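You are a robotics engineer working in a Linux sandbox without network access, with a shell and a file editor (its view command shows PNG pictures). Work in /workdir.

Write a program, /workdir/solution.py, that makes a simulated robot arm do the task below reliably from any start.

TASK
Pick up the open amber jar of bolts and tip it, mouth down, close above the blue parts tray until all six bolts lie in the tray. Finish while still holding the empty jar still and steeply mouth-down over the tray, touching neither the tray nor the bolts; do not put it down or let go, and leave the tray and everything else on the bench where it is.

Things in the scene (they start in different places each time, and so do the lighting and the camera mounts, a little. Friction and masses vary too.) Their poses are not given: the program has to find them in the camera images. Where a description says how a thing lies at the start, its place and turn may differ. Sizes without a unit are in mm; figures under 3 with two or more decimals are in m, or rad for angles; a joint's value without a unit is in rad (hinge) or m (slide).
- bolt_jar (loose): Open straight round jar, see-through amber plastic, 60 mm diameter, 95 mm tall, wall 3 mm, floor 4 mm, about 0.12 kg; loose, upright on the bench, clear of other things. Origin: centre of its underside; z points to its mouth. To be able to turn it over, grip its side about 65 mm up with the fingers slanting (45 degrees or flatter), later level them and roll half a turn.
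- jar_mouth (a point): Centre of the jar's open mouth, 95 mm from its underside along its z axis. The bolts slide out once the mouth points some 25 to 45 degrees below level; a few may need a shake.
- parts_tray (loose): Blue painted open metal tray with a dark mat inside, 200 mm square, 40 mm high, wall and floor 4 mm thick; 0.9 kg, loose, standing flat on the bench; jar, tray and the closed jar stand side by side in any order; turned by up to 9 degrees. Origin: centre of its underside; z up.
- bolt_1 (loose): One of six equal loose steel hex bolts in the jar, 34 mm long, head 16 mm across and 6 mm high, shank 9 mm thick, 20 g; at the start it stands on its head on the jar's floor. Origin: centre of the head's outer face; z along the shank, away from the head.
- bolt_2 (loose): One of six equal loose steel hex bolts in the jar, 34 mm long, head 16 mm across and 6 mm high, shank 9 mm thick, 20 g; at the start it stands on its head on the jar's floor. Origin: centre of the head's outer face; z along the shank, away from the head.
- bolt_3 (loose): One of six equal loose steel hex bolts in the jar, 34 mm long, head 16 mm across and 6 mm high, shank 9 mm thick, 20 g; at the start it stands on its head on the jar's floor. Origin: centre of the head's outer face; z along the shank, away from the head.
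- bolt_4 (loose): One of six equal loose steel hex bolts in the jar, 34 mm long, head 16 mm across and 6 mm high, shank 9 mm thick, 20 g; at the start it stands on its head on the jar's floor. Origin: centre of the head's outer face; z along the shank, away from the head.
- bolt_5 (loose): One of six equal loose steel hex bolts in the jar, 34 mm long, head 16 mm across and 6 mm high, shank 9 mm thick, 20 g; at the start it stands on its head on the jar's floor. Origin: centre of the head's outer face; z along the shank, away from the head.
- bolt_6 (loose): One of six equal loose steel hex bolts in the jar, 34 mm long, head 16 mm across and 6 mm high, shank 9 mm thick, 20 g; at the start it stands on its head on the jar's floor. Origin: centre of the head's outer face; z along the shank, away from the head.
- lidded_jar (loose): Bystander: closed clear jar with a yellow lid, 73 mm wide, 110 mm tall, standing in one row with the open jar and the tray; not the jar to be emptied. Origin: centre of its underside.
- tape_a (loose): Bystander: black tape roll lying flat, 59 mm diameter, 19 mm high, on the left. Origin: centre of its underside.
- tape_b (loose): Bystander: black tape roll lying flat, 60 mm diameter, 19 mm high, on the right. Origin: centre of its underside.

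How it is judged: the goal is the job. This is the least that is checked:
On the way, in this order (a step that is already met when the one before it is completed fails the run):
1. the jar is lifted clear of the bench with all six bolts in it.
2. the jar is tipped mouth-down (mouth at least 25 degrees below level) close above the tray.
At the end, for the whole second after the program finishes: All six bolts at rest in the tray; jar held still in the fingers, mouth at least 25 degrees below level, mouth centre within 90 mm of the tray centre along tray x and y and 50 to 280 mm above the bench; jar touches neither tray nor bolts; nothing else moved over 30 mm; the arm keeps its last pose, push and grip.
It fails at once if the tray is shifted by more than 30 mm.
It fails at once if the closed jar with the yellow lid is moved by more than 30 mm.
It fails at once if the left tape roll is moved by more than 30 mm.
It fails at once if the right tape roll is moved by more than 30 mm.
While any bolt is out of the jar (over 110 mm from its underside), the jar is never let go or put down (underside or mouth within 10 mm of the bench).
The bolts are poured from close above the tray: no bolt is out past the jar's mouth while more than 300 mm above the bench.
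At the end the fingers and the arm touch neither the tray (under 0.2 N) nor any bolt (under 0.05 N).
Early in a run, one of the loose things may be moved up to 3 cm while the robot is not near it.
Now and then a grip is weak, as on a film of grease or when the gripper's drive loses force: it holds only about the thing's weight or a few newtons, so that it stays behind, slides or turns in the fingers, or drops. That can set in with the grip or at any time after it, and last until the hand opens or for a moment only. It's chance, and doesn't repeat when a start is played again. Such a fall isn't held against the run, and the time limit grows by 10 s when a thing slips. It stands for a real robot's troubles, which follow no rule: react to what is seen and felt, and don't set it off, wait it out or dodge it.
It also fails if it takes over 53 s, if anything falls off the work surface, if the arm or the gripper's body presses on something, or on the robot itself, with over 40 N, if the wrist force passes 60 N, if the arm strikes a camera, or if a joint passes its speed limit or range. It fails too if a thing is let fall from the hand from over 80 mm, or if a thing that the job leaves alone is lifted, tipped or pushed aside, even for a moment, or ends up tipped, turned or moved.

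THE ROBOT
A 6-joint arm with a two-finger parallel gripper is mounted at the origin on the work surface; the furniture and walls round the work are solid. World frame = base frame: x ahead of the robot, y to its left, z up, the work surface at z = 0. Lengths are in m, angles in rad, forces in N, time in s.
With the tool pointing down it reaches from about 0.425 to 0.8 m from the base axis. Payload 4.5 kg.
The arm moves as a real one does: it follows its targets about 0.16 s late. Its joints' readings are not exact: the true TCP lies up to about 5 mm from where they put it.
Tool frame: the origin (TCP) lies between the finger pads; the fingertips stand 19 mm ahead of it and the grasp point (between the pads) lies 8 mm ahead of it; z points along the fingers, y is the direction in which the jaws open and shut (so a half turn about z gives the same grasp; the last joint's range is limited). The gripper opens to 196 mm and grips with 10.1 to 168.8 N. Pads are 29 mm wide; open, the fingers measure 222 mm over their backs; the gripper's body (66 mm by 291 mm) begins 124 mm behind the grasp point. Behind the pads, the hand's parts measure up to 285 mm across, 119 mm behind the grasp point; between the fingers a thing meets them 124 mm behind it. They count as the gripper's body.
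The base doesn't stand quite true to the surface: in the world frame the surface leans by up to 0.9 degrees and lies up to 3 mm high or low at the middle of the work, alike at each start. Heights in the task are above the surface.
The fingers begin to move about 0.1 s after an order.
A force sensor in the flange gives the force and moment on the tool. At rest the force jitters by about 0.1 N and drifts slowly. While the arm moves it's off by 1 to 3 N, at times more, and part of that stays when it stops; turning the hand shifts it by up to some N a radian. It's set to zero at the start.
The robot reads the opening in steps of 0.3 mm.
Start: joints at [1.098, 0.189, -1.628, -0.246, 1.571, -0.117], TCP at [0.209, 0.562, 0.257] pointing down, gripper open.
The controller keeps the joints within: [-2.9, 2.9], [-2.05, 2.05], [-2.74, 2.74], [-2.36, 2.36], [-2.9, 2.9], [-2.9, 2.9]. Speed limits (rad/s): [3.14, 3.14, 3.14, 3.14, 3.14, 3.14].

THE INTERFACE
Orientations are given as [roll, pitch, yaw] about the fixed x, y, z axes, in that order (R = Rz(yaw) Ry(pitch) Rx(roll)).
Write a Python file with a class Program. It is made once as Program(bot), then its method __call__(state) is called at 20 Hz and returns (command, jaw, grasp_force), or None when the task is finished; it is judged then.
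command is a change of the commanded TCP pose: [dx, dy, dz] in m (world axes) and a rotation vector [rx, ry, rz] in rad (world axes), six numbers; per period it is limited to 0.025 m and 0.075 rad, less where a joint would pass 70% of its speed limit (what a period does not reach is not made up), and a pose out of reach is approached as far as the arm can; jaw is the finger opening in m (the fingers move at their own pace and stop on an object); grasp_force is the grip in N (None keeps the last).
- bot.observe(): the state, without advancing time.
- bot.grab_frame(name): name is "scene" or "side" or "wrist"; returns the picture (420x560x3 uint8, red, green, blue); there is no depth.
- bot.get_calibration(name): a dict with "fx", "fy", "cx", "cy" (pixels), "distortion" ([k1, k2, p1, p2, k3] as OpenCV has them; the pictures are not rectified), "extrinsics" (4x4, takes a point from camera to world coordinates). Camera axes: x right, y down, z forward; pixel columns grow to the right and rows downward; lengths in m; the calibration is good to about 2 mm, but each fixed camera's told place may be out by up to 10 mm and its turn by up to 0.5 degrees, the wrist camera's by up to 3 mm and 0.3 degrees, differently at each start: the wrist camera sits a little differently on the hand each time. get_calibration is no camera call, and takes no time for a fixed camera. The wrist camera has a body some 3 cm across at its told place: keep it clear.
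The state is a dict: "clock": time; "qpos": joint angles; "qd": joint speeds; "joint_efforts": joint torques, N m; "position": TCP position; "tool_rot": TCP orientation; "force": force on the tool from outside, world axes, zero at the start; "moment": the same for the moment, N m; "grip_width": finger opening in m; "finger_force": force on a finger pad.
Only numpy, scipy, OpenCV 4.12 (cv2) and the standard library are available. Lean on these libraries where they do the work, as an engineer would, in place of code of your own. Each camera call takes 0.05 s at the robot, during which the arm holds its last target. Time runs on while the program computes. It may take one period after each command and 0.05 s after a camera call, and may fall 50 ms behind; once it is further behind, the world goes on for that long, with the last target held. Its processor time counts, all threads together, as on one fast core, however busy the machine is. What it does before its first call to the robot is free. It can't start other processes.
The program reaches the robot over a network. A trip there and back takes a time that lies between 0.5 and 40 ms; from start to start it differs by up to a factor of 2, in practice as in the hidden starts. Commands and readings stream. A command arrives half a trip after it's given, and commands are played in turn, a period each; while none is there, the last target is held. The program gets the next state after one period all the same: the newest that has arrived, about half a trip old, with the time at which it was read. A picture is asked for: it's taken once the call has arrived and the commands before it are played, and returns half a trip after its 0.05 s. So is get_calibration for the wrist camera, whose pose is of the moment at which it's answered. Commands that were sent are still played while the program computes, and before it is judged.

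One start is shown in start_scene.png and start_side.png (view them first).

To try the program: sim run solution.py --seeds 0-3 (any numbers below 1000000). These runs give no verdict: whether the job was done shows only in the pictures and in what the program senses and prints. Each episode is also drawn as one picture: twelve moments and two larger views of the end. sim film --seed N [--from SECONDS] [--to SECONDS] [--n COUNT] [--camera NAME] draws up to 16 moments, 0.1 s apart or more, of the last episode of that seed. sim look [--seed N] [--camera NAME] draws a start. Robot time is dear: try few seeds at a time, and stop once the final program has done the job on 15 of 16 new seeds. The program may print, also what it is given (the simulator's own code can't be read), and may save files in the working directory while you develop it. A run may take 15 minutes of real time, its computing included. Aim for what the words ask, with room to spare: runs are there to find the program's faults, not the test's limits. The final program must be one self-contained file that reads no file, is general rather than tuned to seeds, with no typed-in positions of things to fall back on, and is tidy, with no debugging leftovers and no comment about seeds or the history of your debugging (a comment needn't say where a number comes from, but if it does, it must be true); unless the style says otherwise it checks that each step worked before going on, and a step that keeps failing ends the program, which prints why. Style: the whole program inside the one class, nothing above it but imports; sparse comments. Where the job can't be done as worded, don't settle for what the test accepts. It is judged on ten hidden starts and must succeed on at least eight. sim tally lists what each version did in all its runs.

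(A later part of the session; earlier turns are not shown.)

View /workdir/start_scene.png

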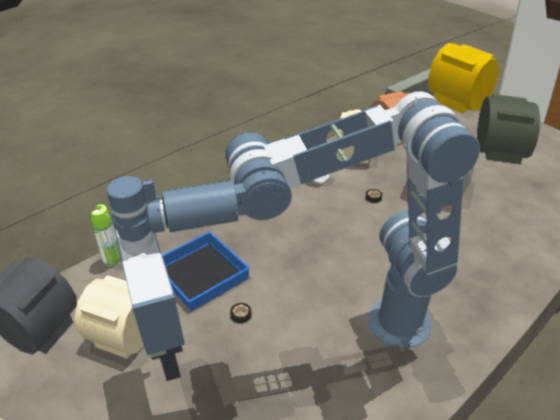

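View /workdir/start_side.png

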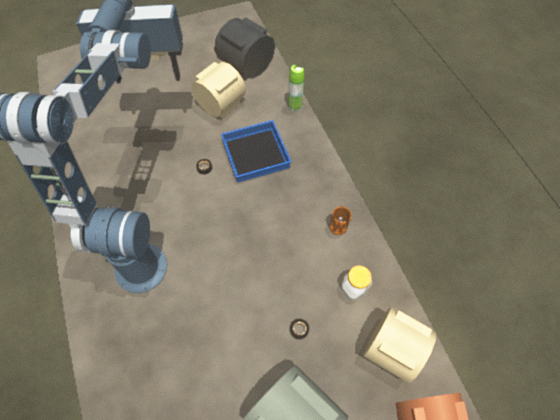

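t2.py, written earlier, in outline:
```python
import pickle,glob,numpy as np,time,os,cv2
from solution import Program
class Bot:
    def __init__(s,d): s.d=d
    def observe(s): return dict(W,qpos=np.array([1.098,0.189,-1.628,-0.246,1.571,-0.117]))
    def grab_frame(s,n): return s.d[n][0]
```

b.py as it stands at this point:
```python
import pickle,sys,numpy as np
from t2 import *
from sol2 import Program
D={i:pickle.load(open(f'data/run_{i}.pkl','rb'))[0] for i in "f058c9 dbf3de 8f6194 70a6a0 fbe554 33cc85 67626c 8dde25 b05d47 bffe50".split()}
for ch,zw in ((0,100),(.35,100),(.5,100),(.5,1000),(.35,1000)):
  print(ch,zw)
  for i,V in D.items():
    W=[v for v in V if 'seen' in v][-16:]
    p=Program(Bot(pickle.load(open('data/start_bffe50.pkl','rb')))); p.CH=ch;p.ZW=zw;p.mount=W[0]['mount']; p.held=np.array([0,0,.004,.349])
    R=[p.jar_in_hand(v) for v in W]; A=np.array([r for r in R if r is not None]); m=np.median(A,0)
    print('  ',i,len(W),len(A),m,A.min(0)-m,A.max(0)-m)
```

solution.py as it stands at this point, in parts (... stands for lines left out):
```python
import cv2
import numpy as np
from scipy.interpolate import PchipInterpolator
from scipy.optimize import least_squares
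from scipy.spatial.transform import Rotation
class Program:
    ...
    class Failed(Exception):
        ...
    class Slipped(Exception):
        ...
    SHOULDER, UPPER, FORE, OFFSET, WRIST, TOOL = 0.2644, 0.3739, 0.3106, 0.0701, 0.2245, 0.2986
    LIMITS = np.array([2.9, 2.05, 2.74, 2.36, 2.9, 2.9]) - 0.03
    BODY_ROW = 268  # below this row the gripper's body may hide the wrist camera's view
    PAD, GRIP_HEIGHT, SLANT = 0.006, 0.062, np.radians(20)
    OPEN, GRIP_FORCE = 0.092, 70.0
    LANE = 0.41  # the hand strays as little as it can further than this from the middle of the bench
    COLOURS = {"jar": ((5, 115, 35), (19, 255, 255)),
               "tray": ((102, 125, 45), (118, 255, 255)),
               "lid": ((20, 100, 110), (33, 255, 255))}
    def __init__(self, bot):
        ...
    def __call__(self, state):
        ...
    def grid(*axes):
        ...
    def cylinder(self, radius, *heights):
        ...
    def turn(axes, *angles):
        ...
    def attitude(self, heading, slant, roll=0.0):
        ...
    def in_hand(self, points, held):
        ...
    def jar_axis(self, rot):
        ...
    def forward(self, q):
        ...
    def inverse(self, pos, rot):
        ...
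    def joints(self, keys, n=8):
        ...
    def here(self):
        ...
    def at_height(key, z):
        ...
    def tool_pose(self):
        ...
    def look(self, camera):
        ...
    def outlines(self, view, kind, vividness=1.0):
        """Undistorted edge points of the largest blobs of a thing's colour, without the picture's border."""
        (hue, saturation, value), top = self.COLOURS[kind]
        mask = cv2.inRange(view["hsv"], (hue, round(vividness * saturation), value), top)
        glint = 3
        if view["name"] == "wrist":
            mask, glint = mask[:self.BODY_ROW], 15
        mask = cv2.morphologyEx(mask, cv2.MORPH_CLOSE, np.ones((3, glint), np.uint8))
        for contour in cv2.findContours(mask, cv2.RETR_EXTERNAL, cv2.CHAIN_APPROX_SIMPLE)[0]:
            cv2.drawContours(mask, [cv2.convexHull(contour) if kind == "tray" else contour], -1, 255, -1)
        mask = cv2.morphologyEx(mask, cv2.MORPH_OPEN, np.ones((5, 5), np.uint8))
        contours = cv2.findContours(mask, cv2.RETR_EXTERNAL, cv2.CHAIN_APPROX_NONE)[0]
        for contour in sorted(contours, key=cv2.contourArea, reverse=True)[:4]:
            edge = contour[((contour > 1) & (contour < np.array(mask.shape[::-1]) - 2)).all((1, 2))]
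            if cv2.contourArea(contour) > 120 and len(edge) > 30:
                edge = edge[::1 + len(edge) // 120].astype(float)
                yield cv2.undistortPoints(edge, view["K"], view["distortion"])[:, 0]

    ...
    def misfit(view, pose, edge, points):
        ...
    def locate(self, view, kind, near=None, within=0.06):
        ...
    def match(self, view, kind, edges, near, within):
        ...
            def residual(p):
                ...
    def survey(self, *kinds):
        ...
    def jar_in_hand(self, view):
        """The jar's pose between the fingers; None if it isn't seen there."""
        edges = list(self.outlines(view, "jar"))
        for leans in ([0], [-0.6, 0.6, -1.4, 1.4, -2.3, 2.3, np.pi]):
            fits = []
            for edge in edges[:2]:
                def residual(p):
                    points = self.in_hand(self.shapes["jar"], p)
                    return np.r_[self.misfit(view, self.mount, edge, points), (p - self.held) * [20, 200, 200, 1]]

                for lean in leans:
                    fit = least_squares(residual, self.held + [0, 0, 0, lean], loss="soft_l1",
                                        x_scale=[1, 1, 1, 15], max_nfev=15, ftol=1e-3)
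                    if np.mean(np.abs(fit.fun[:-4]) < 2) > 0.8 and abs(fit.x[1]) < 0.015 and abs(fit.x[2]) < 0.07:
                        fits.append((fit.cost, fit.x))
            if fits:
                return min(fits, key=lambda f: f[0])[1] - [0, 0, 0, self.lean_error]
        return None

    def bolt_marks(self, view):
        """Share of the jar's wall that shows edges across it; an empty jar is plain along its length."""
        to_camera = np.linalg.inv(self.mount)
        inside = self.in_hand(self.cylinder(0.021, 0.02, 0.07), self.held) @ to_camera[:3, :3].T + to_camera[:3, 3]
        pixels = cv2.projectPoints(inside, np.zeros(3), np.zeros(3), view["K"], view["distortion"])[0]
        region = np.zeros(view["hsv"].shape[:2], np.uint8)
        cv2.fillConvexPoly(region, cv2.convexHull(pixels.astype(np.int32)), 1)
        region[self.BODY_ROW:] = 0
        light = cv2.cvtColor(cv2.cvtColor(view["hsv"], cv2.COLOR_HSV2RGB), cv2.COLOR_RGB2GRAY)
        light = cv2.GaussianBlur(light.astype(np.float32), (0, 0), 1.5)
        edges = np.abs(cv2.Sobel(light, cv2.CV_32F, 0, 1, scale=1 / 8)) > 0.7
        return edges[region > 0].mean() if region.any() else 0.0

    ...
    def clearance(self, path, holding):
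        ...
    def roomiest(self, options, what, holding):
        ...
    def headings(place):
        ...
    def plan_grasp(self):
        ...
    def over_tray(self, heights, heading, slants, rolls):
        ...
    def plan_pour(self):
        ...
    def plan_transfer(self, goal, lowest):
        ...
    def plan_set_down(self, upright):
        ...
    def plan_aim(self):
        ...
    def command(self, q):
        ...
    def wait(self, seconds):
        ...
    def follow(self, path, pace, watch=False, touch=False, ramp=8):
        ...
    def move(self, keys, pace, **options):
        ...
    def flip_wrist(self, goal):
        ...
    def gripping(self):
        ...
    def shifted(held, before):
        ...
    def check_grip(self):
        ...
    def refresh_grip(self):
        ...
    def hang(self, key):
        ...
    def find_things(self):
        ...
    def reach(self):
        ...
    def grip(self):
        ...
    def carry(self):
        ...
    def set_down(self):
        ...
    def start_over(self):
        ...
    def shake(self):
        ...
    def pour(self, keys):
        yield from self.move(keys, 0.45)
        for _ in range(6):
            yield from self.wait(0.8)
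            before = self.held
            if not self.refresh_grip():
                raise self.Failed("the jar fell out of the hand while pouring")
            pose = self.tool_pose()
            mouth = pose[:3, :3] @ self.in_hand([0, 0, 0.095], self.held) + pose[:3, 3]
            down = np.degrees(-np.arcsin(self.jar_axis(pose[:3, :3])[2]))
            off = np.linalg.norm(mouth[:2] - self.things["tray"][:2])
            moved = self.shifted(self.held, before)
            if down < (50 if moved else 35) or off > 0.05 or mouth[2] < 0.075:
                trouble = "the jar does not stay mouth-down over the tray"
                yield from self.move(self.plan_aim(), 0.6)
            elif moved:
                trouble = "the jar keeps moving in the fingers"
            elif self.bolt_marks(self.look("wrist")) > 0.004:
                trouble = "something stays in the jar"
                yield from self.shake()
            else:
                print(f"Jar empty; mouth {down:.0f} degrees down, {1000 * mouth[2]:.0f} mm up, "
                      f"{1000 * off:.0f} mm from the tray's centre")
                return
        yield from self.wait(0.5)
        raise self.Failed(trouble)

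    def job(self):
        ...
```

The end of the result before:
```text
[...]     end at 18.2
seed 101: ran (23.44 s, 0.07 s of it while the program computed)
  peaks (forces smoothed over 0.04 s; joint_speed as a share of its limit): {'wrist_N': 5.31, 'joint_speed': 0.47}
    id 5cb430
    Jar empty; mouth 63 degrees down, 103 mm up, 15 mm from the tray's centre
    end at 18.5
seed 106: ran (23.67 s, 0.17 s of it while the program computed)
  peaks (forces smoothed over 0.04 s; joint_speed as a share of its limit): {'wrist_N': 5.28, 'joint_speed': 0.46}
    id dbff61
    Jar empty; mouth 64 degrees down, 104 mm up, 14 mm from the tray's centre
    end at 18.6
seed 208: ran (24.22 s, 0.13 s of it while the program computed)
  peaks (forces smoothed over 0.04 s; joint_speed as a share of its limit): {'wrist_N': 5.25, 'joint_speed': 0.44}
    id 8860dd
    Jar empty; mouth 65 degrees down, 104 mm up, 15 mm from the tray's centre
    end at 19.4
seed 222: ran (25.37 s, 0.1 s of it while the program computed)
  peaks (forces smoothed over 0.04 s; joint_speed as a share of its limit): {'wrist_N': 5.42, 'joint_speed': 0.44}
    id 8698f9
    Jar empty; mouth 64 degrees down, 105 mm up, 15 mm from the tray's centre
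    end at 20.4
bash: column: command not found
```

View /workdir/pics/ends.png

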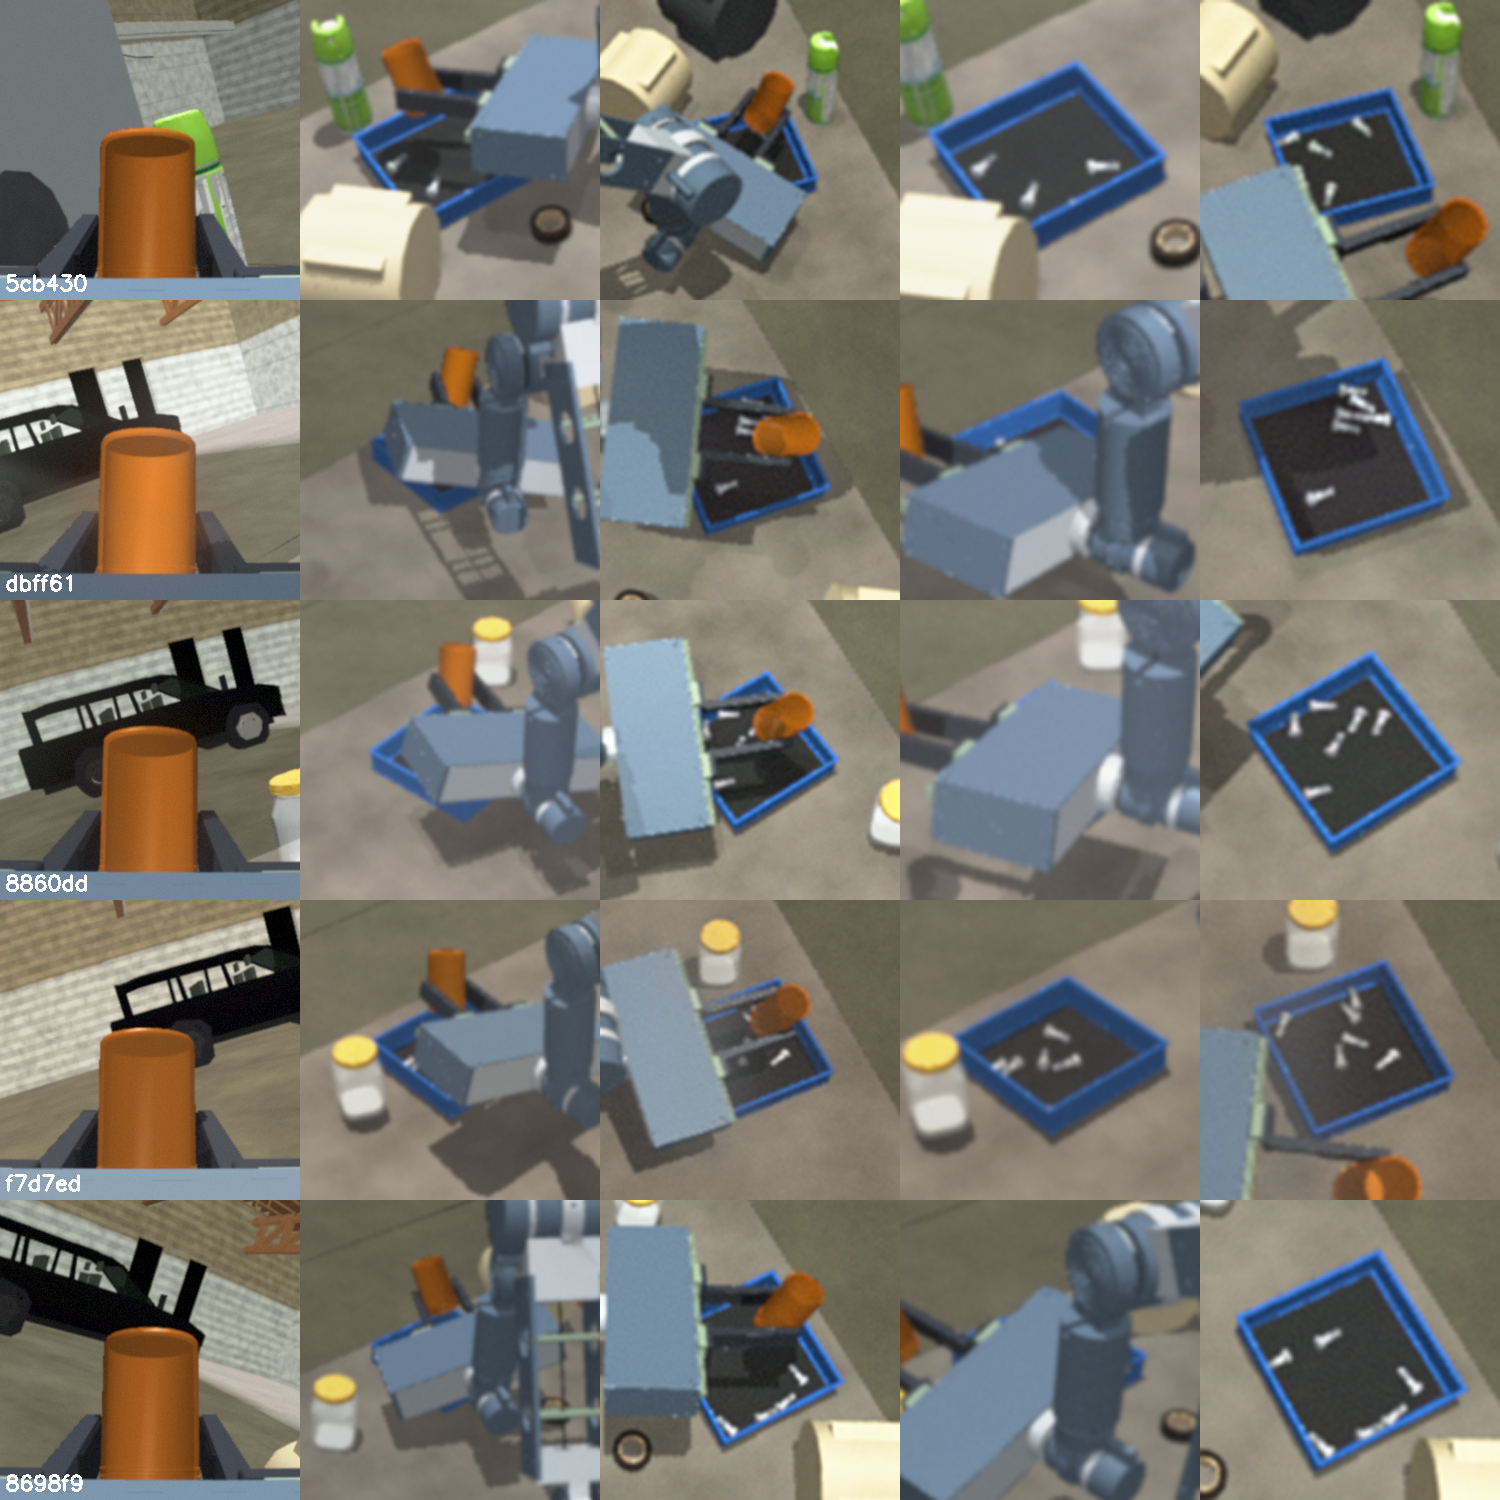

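```bash
cd /workdir; python3 - <<'E'
import pickle,cv2,numpy as np
V,S=pickle.load(open('data/run_5cb430.pkl','rb'))
f=lambda v:cv2.cvtColor(v['hsv'],cv2.COLOR_HSV2BGR)
a=cv2.resize(f(V[-2])[190:340,70:250],None,fx=5,fy=5,interpolation=cv2.INTER_CUBIC); b=cv2.resize(f(V[-1])[60:210,170:350],None,fx=5,fy=5,interpolation=cv2.INTER_CUBIC)
cv2.imwrite('pics/m.png',np.hstack([a,b]))
E
```

View /workdir/pics/m.png

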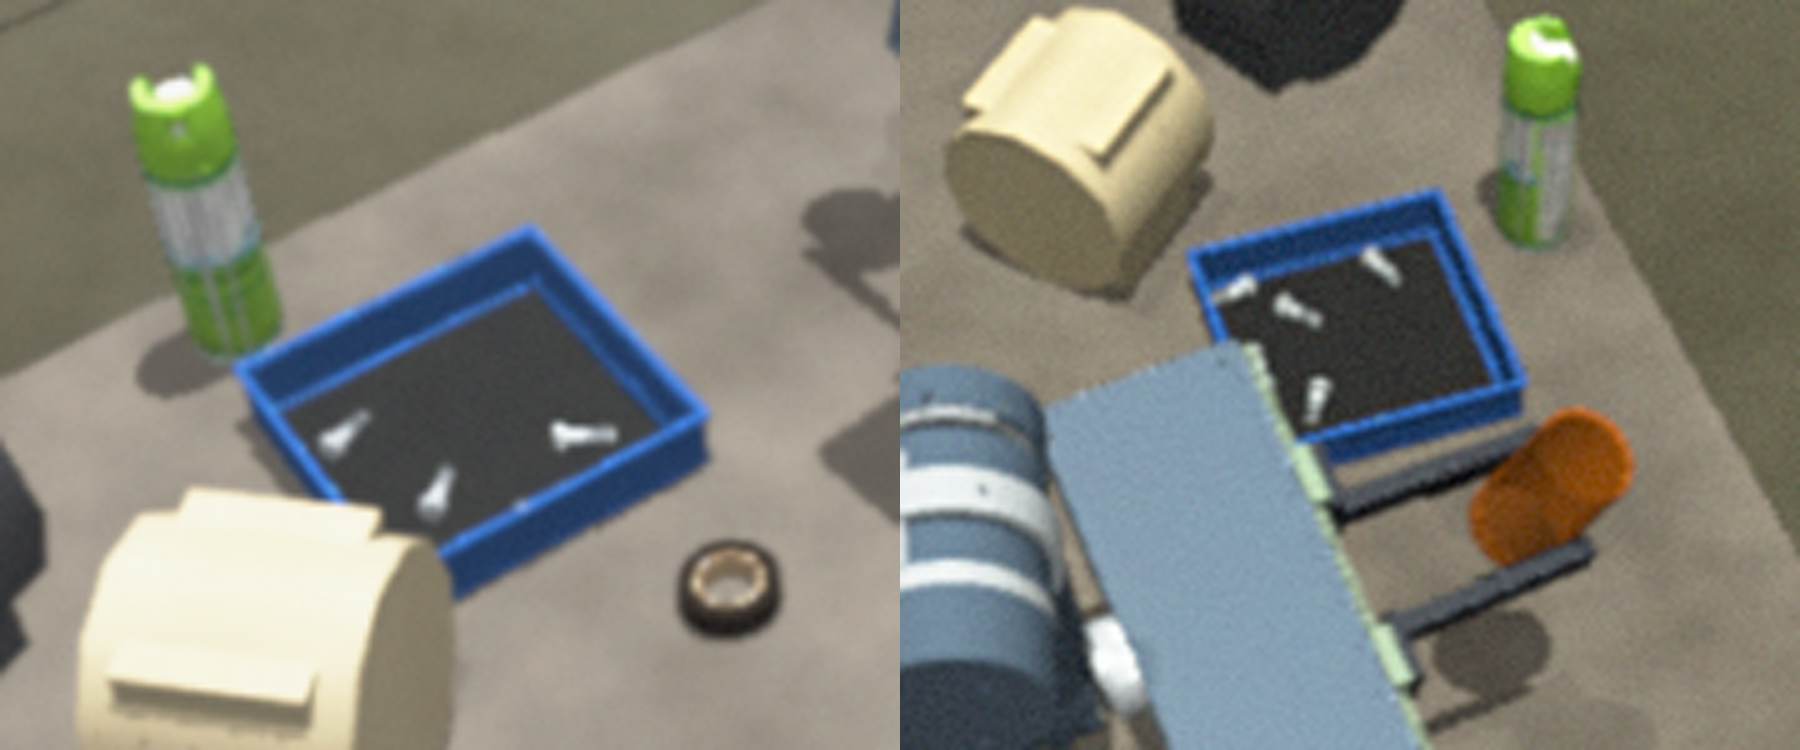

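```bash
cd /workdir; awk 'length>120' solution.py; md5sum solution.py; sim run solution.py --seeds 300-307; sim run solution.py --seeds 308-315
```

```text
94e54704b956722b23699f21b82b2d8c  solution.py
seed 300: ran (20.57 s, 0.1 s of it while the program computed)
  peaks (forces smoothed over 0.04 s; joint_speed as a share of its limit): {'wrist_N': 4.32, 'joint_speed': 0.5}
  printed:
    Jar empty; mouth 66 degrees down, 103 mm up, 18 mm from the tray's centre
seed 301: ran (19.13 s, 0.12 s of it while the program computed)
  peaks (forces smoothed over 0.04 s; joint_speed as a share of its limit): {'wrist_N': 5.33, 'joint_speed': 0.47}
  printed:
    Jar empty; mouth 65 degrees down, 90 mm up, 18 mm from the tray's centre
seed 302: ran (34.28 s, 0.45 s of it while the program computed)
  peaks (forces smoothed over 0.04 s; joint_speed as a share of its limit): {'wrist_N': 4.81, 'joint_speed': 0.44}
  printed:
    Stopped: the jar does not stay mouth-down over the tray
seed 303: ran (18.81 s, 0.07 s of it while the program computed)
  peaks (forces smoothed over 0.04 s; joint_speed as a share of its limit): {'wrist_N': 4.26, 'joint_speed': 0.48}
  printed:
    Jar empty; mouth 65 degrees down, 91 mm up, 16 mm from the tray's centre
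seed 304: ran (19.67 s, 0.18 s of it while the program computed)
  peaks (forces smoothed over 0.04 s; joint_speed as a share of its limit): {'wrist_N': 4.42, 'joint_speed': 0.44}
  printed:
    Jar empty; mouth 65 degrees down, 104 mm up, 15 mm from the tray's centre
seed 305: ran (18.9 s, 0.12 s of it while the program computed)
  peaks (forces smoothed over 0.04 s; joint_speed as a share of its limit): {'wrist_N': 4.52, 'joint_speed': 0.44}
  printed:
    Jar empty; mouth 65 degrees down, 92 mm up, 14 mm from the tray's centre
seed 306: ran (22.32 s, 0.05 s of it while the program computed)
  peaks (forces smoothed over 0.04 s; joint_speed as a share of its limit): {'wrist_N': 4.56, 'joint_speed': 0.5}
  printed:
    Jar empty; mouth 62 degrees down, 103 mm up, 14 mm from the tray's centre
seed 307: ran (19.89 s, 0.06 s of it while the program computed)
  peaks (forces smoothed over 0.04 s; joint_speed as a share of its limit): {'wrist_N': 4.47, 'joint_speed': 0.5}
  printed:
    Jar empty; mouth 65 degrees down, 103 mm up, 17 mm from the tray's centre
seed 300 drawn, picture: /workdir/pics/film_82_300.png
seed 301 drawn, picture: /workdir/pics/film_82_301.png
seed 302 drawn, picture: /workdir/pics/film_82_302.png
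seed 303 drawn, picture: /workdir/pics/film_82_303.png
seed 304 drawn, picture: /workdir/pics/film_82_304.png
seed 305 drawn, picture: /workdir/pics/film_82_305.png
seed 306 drawn, picture: /workdir/pics/film_82_306.png
seed 307 drawn, picture: /workdir/pics/film_82_307.png
8 run
seed 308: ran (19.4 s, 0.05 s of it while the program computed)
  peaks (forces smoothed over 0.04 s; joint_speed as a share of its limit): {'wrist_N': 5.29, 'joint_speed': 0.49}
  printed:
    Jar empty; mouth 64 degrees down, 103 mm up, 15 mm from the tray's centre
seed 309: ran (20.07 s, 0.12 s of it while the program computed)
  peaks (forces smoothed over 0.04 s; joint_speed as a share of its limit): {'wrist_N': 5.06, 'joint_speed': 0.44}
  printed:
    Jar empty; mouth 64 degrees down, 104 mm up, 14 mm from the tray's centre
seed 310: ran (19.2 s)
  peaks (forces smoothed over 0.04 s; joint_speed as a share of its limit): {'wrist_N': 4.64, 'joint_speed': 0.5}
  printed:
    Jar empty; mouth 65 degrees down, 92 mm up, 16 mm from the tray's centre
seed 311: ran (19.03 s, 0.05 s of it while the program computed)
  peaks (forces smoothed over 0.04 s; joint_speed as a share of its limit): {'wrist_N': 5.35, 'joint_speed': 0.49}
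  printed:
    Jar empty; mouth 64 degrees down, 103 mm up, 15 mm from the tray's centre
seed 312: ran (28.37 s)
  peaks (forces smoothed over 0.04 s; joint_speed as a share of its limit): {'wrist_N': 5.11, 'joint_speed': 0.44}
  printed:
    Stopped: something stays in the jar
seed 313: ran (22.21 s)
  peaks (forces smoothed over 0.04 s; joint_speed as a share of its limit): {'wrist_N': 5.36, 'joint_speed': 0.5}
  printed:
    Jar empty; mouth 65 degrees down, 103 mm up, 16 mm from the tray's centre
seed 314: ran (19.44 s, 0.07 s of it while the program computed)
  peaks (forces smoothed over 0.04 s; joint_speed as a share of its limit): {'wrist_N': 4.82, 'joint_speed': 0.46}
  printed:
    Jar empty; mouth 65 degrees down, 103 mm up, 16 mm from the tray's centre
seed 315: ran (19.95 s, 0.07 s of it while the program computed)
  peaks (forces smoothed over 0.04 s; joint_speed as a share of its limit): {'wrist_N': 5.35, 'joint_speed': 0.5}
  printed:
    Jar empty; mouth 66 degrees down, 104 mm up, 15 mm from the tray's centre
seed 308 drawn, picture: /workdir/pics/film_90_308.png
seed 309 drawn, picture: /workdir/pics/film_90_309.png
seed 310 drawn, picture: /workdir/pics/film_90_310.png
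seed 311 drawn, picture: /workdir/pics/film_90_311.png
seed 312 drawn, picture: /workdir/pics/film_90_312.png
seed 313 drawn, picture: /workdir/pics/film_90_313.png
seed 314 drawn, picture: /workdir/pics/film_90_314.png
seed 315 drawn, picture: /workdir/pics/film_90_315.png
8 run
```

View /workdir/pics/film_82_302.png

View /workdir/pics/film_90_312.png

```bash
cd /workdir; sim film --seed 302 --from 13 --to 25 --n 16 --camera wrist; sim film --seed 306 --from 14 --to 22 --n 12 --camera wrist
```

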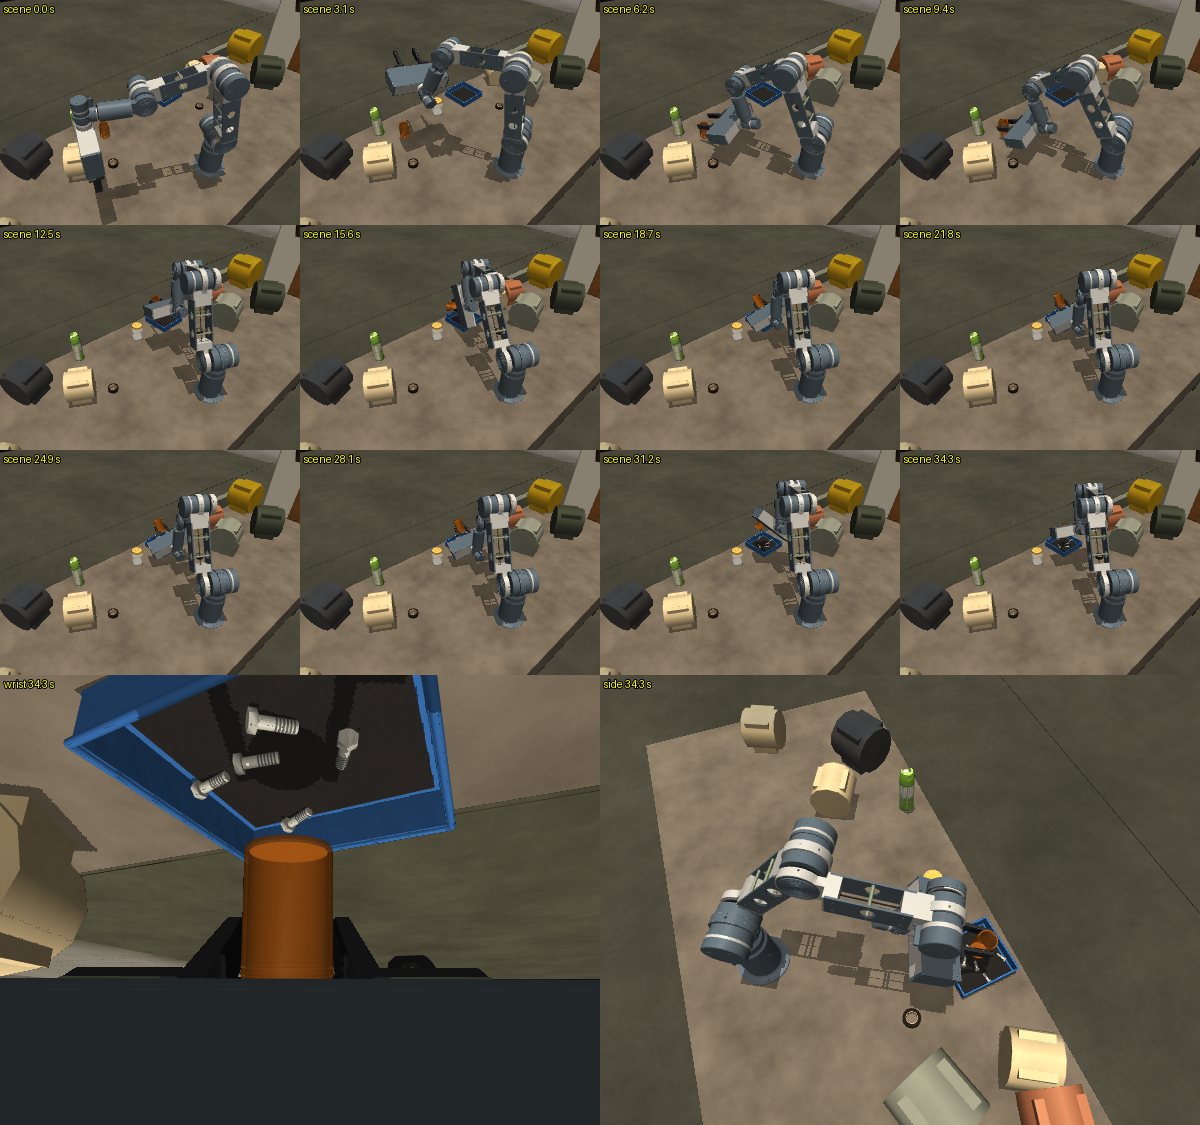

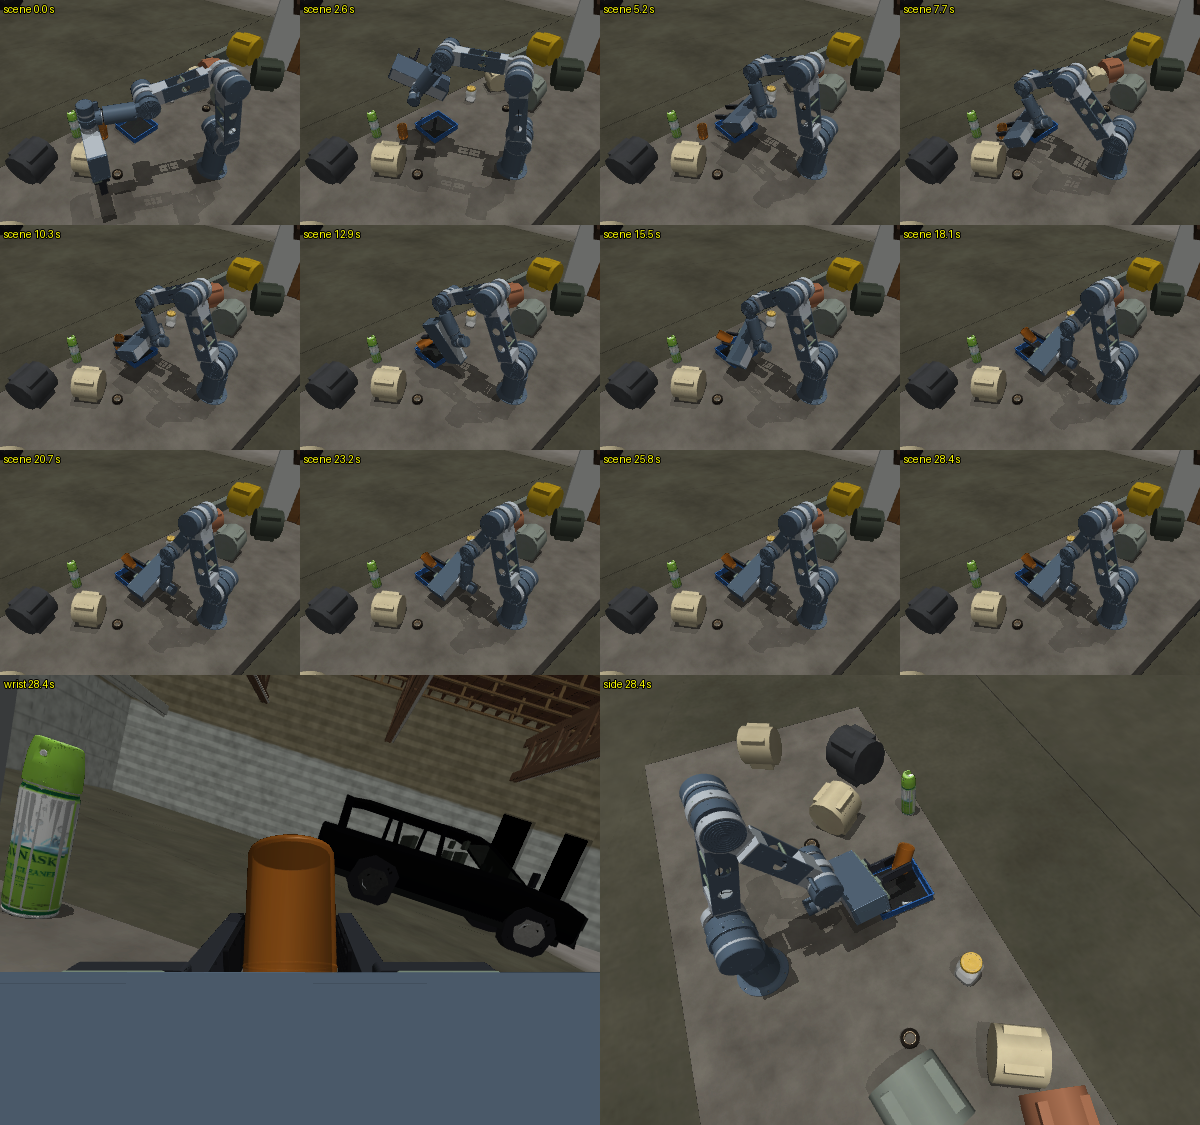

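```text
picture: /workdir/pics/part_0_302.png
picture: /workdir/pics/part_1_306.png
```

View /workdir/pics/part_0_302.png

```bash
cd /workdir; cat solution.py tail.py > dev.py; sim run dev.py --seeds 302-302 | grep -v "drawn\|printed"; sim run dev.py --seeds 312-312 | grep -v "drawn\|printed"
```

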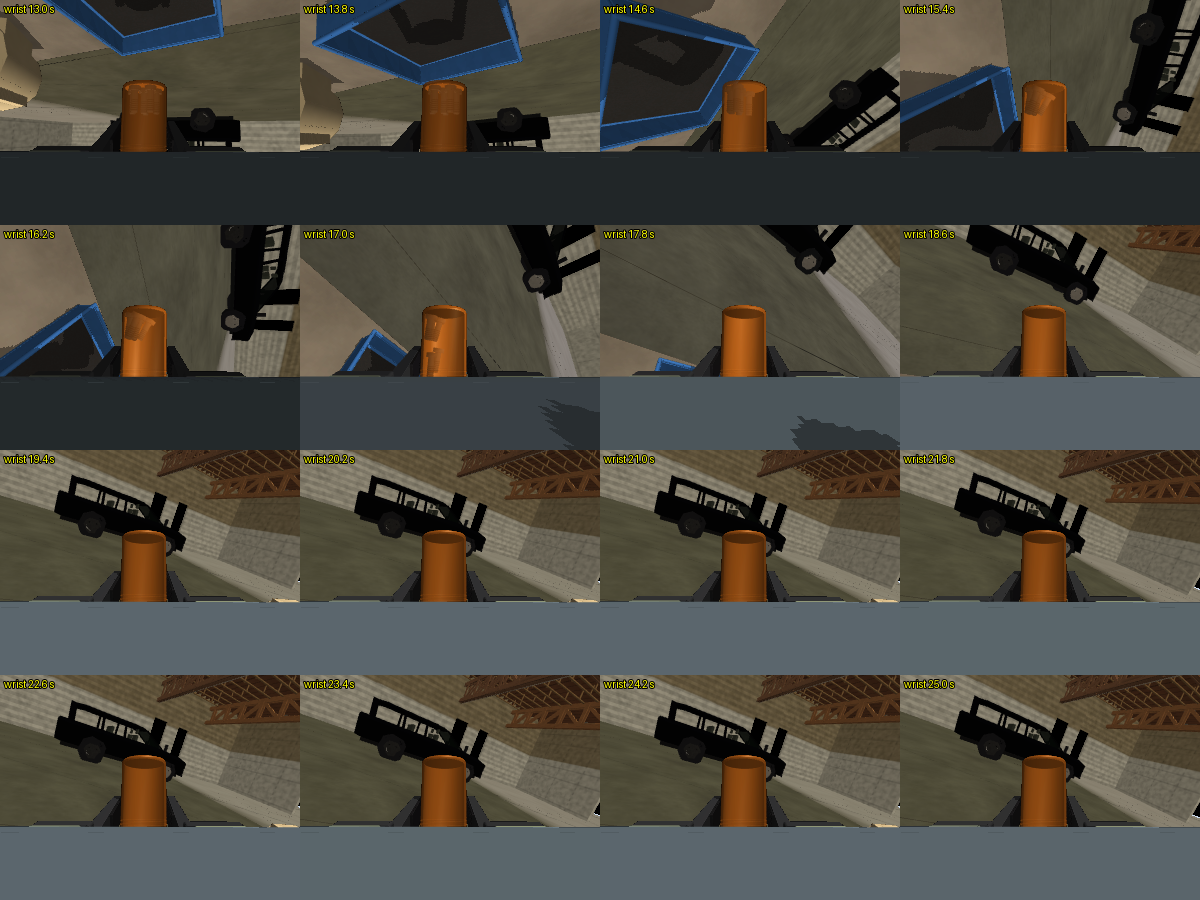

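```text
seed 302: ran (33.59 s, 0.19 s of it while the program computed)
  peaks (forces smoothed over 0.04 s; joint_speed as a share of its limit): {'wrist_N': 5.39, 'joint_speed': 0.44}
    id 2c14c0
    Stopped: something stays in the jar
    end at 28.9
1 run
seed 312: ran (31.78 s, 0.11 s of it while the program computed)
  peaks (forces smoothed over 0.04 s; joint_speed as a share of its limit): {'wrist_N': 5.34, 'joint_speed': 0.44}
    id f2c6bc
    Stopped: something stays in the jar
    end at 27.2
1 run
```

```bash
cd /workdir; cat > b.py <<'E'
from t2 import *
ims=[]
for i in ('2c14c0','f2c6bc'):
    V,S=pickle.load(open(f'data/run_{i}.pkl','rb'))
    p=Program(Bot(pickle.load(open('data/start_bffe50.pkl','rb')))); p.mount=V[0]['mount']
    W=[v for v in V if v['name']=='wrist' and v['held'] is not None]
    print(i,[ (round(v['state']['clock'],1),None if v['seen'] is None else v['seen'].round(3).tolist()) for v in W if 'seen' in v])
    for v in (W[3],W[-2]):
        p.held=v['held']; print(p.bolt_marks(v))
        im=cv2.cvtColor(v['hsv'],cv2.COLOR_HSV2BGR); g=cv2.GaussianBlur(cv2.cvtColor(im,6).astype('f4'),(0,0),1.5); e=np.abs(cv2.Sobel(g,5,0,1,scale=1/8))
        T=np.linalg.inv(p.mount); px=cv2.projectPoints(p.in_hand(p.cylinder(.021,.02,.07),p.held)@T[:3,:3].T+T[:3,3],np.zeros(3),np.zeros(3),v['K'],v['distortion'])[0]
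        E=cv2.cvtColor(((e>.7)*255).astype('u1'),8); cv2.polylines(E,[cv2.convexHull(px.astype('i4'))],True,(0,0,255))
        m=cv2.cvtColor(cv2.inRange(v['hsv'],*p.COLOURS['jar']),8)
        ims.append(np.vstack([x[90:300,160:370] for x in (im,E,m)]))
cv2.imwrite('pics/m.png',cv2.resize(np.hstack(ims),None,fx=2,fy=2,interpolation=0))
E
python3 b.py
```

View /workdir/pics/m.png

```text
2c14c0 [(8.1, [-0.001, 0.001, 0.0, 0.443]), (8.4, [-0.001, 0.001, -0.0, 0.354]), (8.7, [-0.001, 0.001, -0.001, 0.374]), (8.7, [-0.001, 0.001, -0.0, 0.364]), (9.3, [-0.001, 0.001, -0.0, 0.35]), (9.7, [-0.001, 0.001, -0.0, 0.351]), (10.2, [-0.001, 0.001, -0.001, 0.34]), (10.6, [-0.001, 0.001, -0.001, 0.338]), (11.0, [-0.001, 0.001, -0.003, 0.363]), (11.4, [-0.001, 0.001, -0.002, 0.346]), (11.9, [-0.001, 0.001, -0.003, 0.355]), (12.3, [-0.001, 0.001, -0.003, 0.365]), (12.7, [-0.001, 0.001, -0.001, 0.343]), (13.1, [-0.001, 0.001, -0.002, 0.348]), (13.6, [-0.001, 0.001, -0.001, 0.344]), (14.1, [-0.001, 0.001, -0.003, 0.363]), (14.5, [-0.001, 0.001, -0.001, 0.357]), (14.9, [-0.001, 0.001, -0.002, 0.394]), (15.3, [-0.001, 0.001, -0.004, 0.377]), (15.5, [-0.001, 0.001, -0.004, 0.379]), (19.9, [0.008, 0.001, 0.001, 0.449]), (20.8, [0.01, 0.001, -0.0, 0.531]), (22.5, [0.008, 0.001, -0.001, 0.496]), (24.1, [0.008, 0.001, -0.0, 0.465]), (25.8, [0.009, 0.001, -0.0, 0.485]), (27.4, None)]
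0.11484193606001071
0.07766396575447179
f2c6bc [(8.1, [-0.001, 0.003, 0.0, 0.569]), (8.5, [-0.0, 0.003, 0.0, 0.5]), (8.8, [0.0, 0.003, -0.0, 0.513]), (8.8, [0.0, 0.003, 0.0, 0.51]), (9.4, [0.0, 0.003, -0.001, 0.535]), (9.9, [-0.0, 0.003, -0.002, 0.517]), (10.3, [-0.0, 0.003, -0.002, 0.517]), (10.7, [-0.002, 0.003, -0.0, 0.442]), (11.3, [-0.001, 0.003, -0.002, 0.514]), (11.7, [-0.0, 0.003, -0.002, 0.562]), (12.2, [-0.001, 0.003, -0.001, 0.512]), (12.6, [-0.001, 0.003, -0.001, 0.511]), (13.0, [-0.0, 0.003, -0.001, 0.506]), (13.2, [-0.0, 0.003, -0.002, 0.514]), (17.6, [-0.001, 0.003, -0.002, 0.437]), (19.2, [-0.001, 0.003, -0.002, 0.438]), (20.9, [-0.001, 0.003, -0.003, 0.437]), (22.5, [-0.001, 0.003, -0.003, 0.444]), (24.2, [-0.001, 0.003, -0.002, 0.434]), (25.8, [-0.001, 0.003, -0.003, 0.429])]
0.1890928533238282
0.021413276231263382
```

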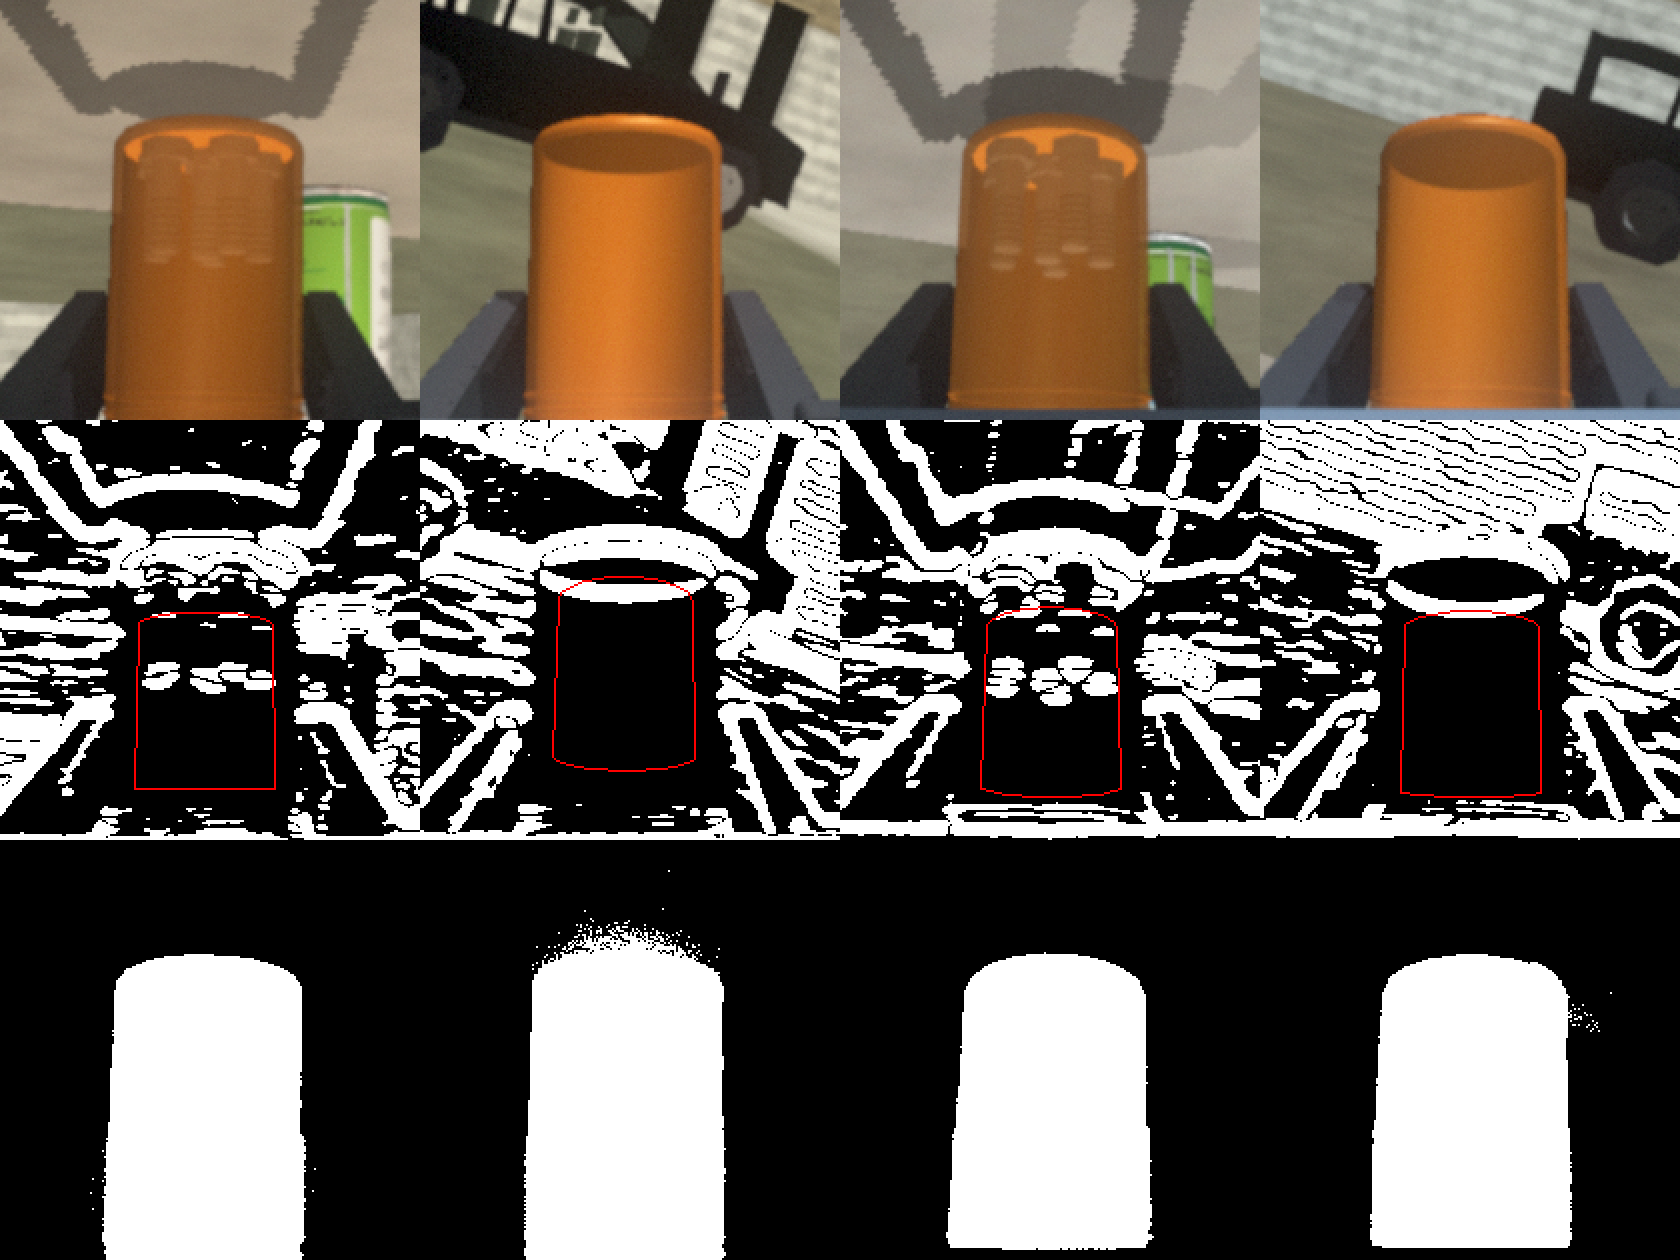

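```bash
cd /workdir; python3 - <<'E'
s=open('solution.py').read()
def rep(a,b):
    global s
    assert a in s,a
    s=s.replace(a,b)
rep('''            mask, glint = mask[:self.BODY_ROW], 15
''','''            mask, glint = mask[:self.BODY_ROW], 15
            # The jar's glow tints a dark background, but only faintly.
            chroma = view["hsv"][:self.BODY_ROW, :, 1:].prod(-1, dtype=float)
            if mask.any():
                mask[chroma < 0.38 * np.percentile(chroma[mask > 0], 60)] = 0
''')
rep('''"""The jar's pose between the fingers; None if it isn't seen there."""''','''"""The jar's pose between the fingers, or None. Its ends look alike, so it is taken not to have flipped."""''')
rep("[-0.6, 0.6, -1.4, 1.4, -2.3, 2.3, np.pi]","[-0.6, 0.6, -1.2, 1.2]")
rep("if np.mean(np.abs(fit.fun[:-4]) < 2) > 0.8 and abs(fit.x[1]) < 0.015 and abs(fit.x[2]) < 0.07:","near = (np.abs(fit.x - self.held) < [0.06, 0.012, 0.03, np.pi / 2]).all()\n                    if near and np.mean(np.abs(fit.fun[:-4]) < 2) > 0.8:")
rep("self.cylinder(0.021, 0.02, 0.07)","self.cylinder(0.021, 0.03, 0.066)")
old=s[s.index("        for _ in range(6):\n            yield from self.wait(0.8)"):s.index("            elif self.bolt_marks")]
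rep(old,'''        steep = 35
        for _ in range(7):
            yield from self.wait(0.8)
            before = self.held
            if not self.refresh_grip():
                raise self.Failed("the jar fell out of the hand while pouring")
            pose = self.tool_pose()
            mouth = pose[:3, :3] @ self.in_hand([0, 0, 0.095], self.held) + pose[:3, 3]
            down = np.degrees(-np.arcsin(self.jar_axis(pose[:3, :3])[2]))
            off = np.linalg.norm(mouth[:2] - self.things["tray"][:2])
            if self.shifted(self.held, before):
                trouble, steep = "the jar keeps moving in the fingers", 50
            elif down < steep or off > 0.05 or mouth[2] < 0.075:
                trouble, steep = "the jar does not stay mouth-down over the tray", 30
                yield from self.move(self.plan_aim(), 0.6)
''')
open('solution.py','w').write(s)
E
cat > b.py <<'E'
from t2 import *
for f in sorted(glob.glob('data/run_*')):
    V,S=pickle.load(open(f,'rb'))
    p=Program(Bot(pickle.load(open('data/start_bffe50.pkl','rb')))); p.mount=V[0]['mount']
    W=[v for v in V if v['name']=='wrist' and v['held'] is not None]
    R=[];M=[]
    for v in W:
        p.held=np.array([0,0,.004,.349]); r=p.jar_in_hand(v); R.append(r)
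        if r is not None: p.held=r-[0,0,0,.07]
        M.append(p.bolt_marks(v))
    A=np.array([r for r in R if r is not None]); m=np.median(A,0); M=np.array(M); inv=np.array([abs(v['q'][5])>2.7 for v in W])
    L=[p.locate(v,'jar',v['things']['jar'],.08) is not None for v in V if v['name']=='wrist' and v['held'] is None and 'jar' in v['things']]
    print(f[-10:-4],len(W),len(A),m,(A.min(0)-m)[[0,3]],(A.max(0)-m)[[0,3]],'full',M[~inv].min().round(3),'empty',M[inv].max().round(4) if inv.any() else '',L)
E
python3 b.py
```

```text
2c14c0 32 32 [-0.001  0.001  0.001  0.408] [-0.   -0.01] [0.001 0.051] full 0.085 empty 0.0 [True]
33cc85 18 18 [-0.001  0.001  0.003  0.4  ] [-0.    -0.032] [0.001 0.027] full 0.06 empty 0.0 [True]
5516c5 18 18 [-0.001 -0.002  0.004  0.387] [-0.046 -0.012] [0.    0.015] full 0.062 empty 0.0 [True]
5cb430 19 19 [-0.001  0.     0.003  0.408] [-0.    -0.024] [0.    0.016] full 0.079 empty 0.0 [True]
67626c 30 30 [-0.001  0.001  0.002  0.424] [-0.007 -0.157] [0.008 0.02 ] full 0.0 empty 0.0 [True, True]
70a6a0 21 21 [-0.001  0.     0.003  0.405] [-0.001 -0.029] [0.    0.026] full 0.072 empty 0.0 [True]
747c08 28 28 [-0.001  0.002  0.002  0.395] [-0.    -0.031] [0.001 0.013] full 0.045 empty 0.0 [True, True, True]
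8698f9 23 23 [-0.001  0.003  0.001  0.407] [-0.    -0.015] [0.001 0.033] full 0.087 empty 0.0 [True]
8860dd 20 20 [-0.     0.002  0.003  0.419] [-0.   -0.02] [0.001 0.032] full 0.055 empty 0.0 [True]
8dde25 22 22 [-0.    -0.001  0.004  0.399] [-0.001 -0.023] [0.    0.034] full 0.08 empty 0.0 [True, True]
8f6194 18 18 [-0.     0.     0.001  0.43 ] [-0.    -0.016] [0.001 0.033] full 0.083 empty 0.0 [True]
b05d47 28 28 [-0.001 -0.     0.003  0.402] [-0.001 -0.034] [0.025 0.032] full 0.072 empty 0.0 [True, True, True, True]
bffe50 25 25 [-0.001  0.001  0.     0.412] [-0.    -0.032] [0.    0.016] full 0.066 empty 0.0 [True, True]
dbf3de 22 22 [-0.001  0.001  0.     0.408] [-0.    -0.024] [0.    0.034] full 0.067 empty 0.0 [True]
dbff61 19 19 [-0.001  0.001  0.001  0.423] [-0.    -0.014] [0.    0.028] full 0.049 empty 0.0 [True]
f058c9 20 20 [-0.001 -0.002  0.002  0.418] [-0.    -0.023] [0.001 0.022] full 0.051 empty 0.0 [True]
f2c6bc 27 27 [-0.001  0.003  0.     0.527] [-0.002 -0.011] [0.001 0.087] full 0.096 empty 0.0 [True]
f7d7ed 18 18 [-0.001  0.     0.001  0.405] [-0.    -0.027] [0.001 0.023] full 0.063 empty 0.0 [True]
fbe554 18 18 [-0.001  0.001  0.002  0.431] [-0.001 -0.066] [0.001 0.068] full 0.087 empty 0.0 [True]
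```

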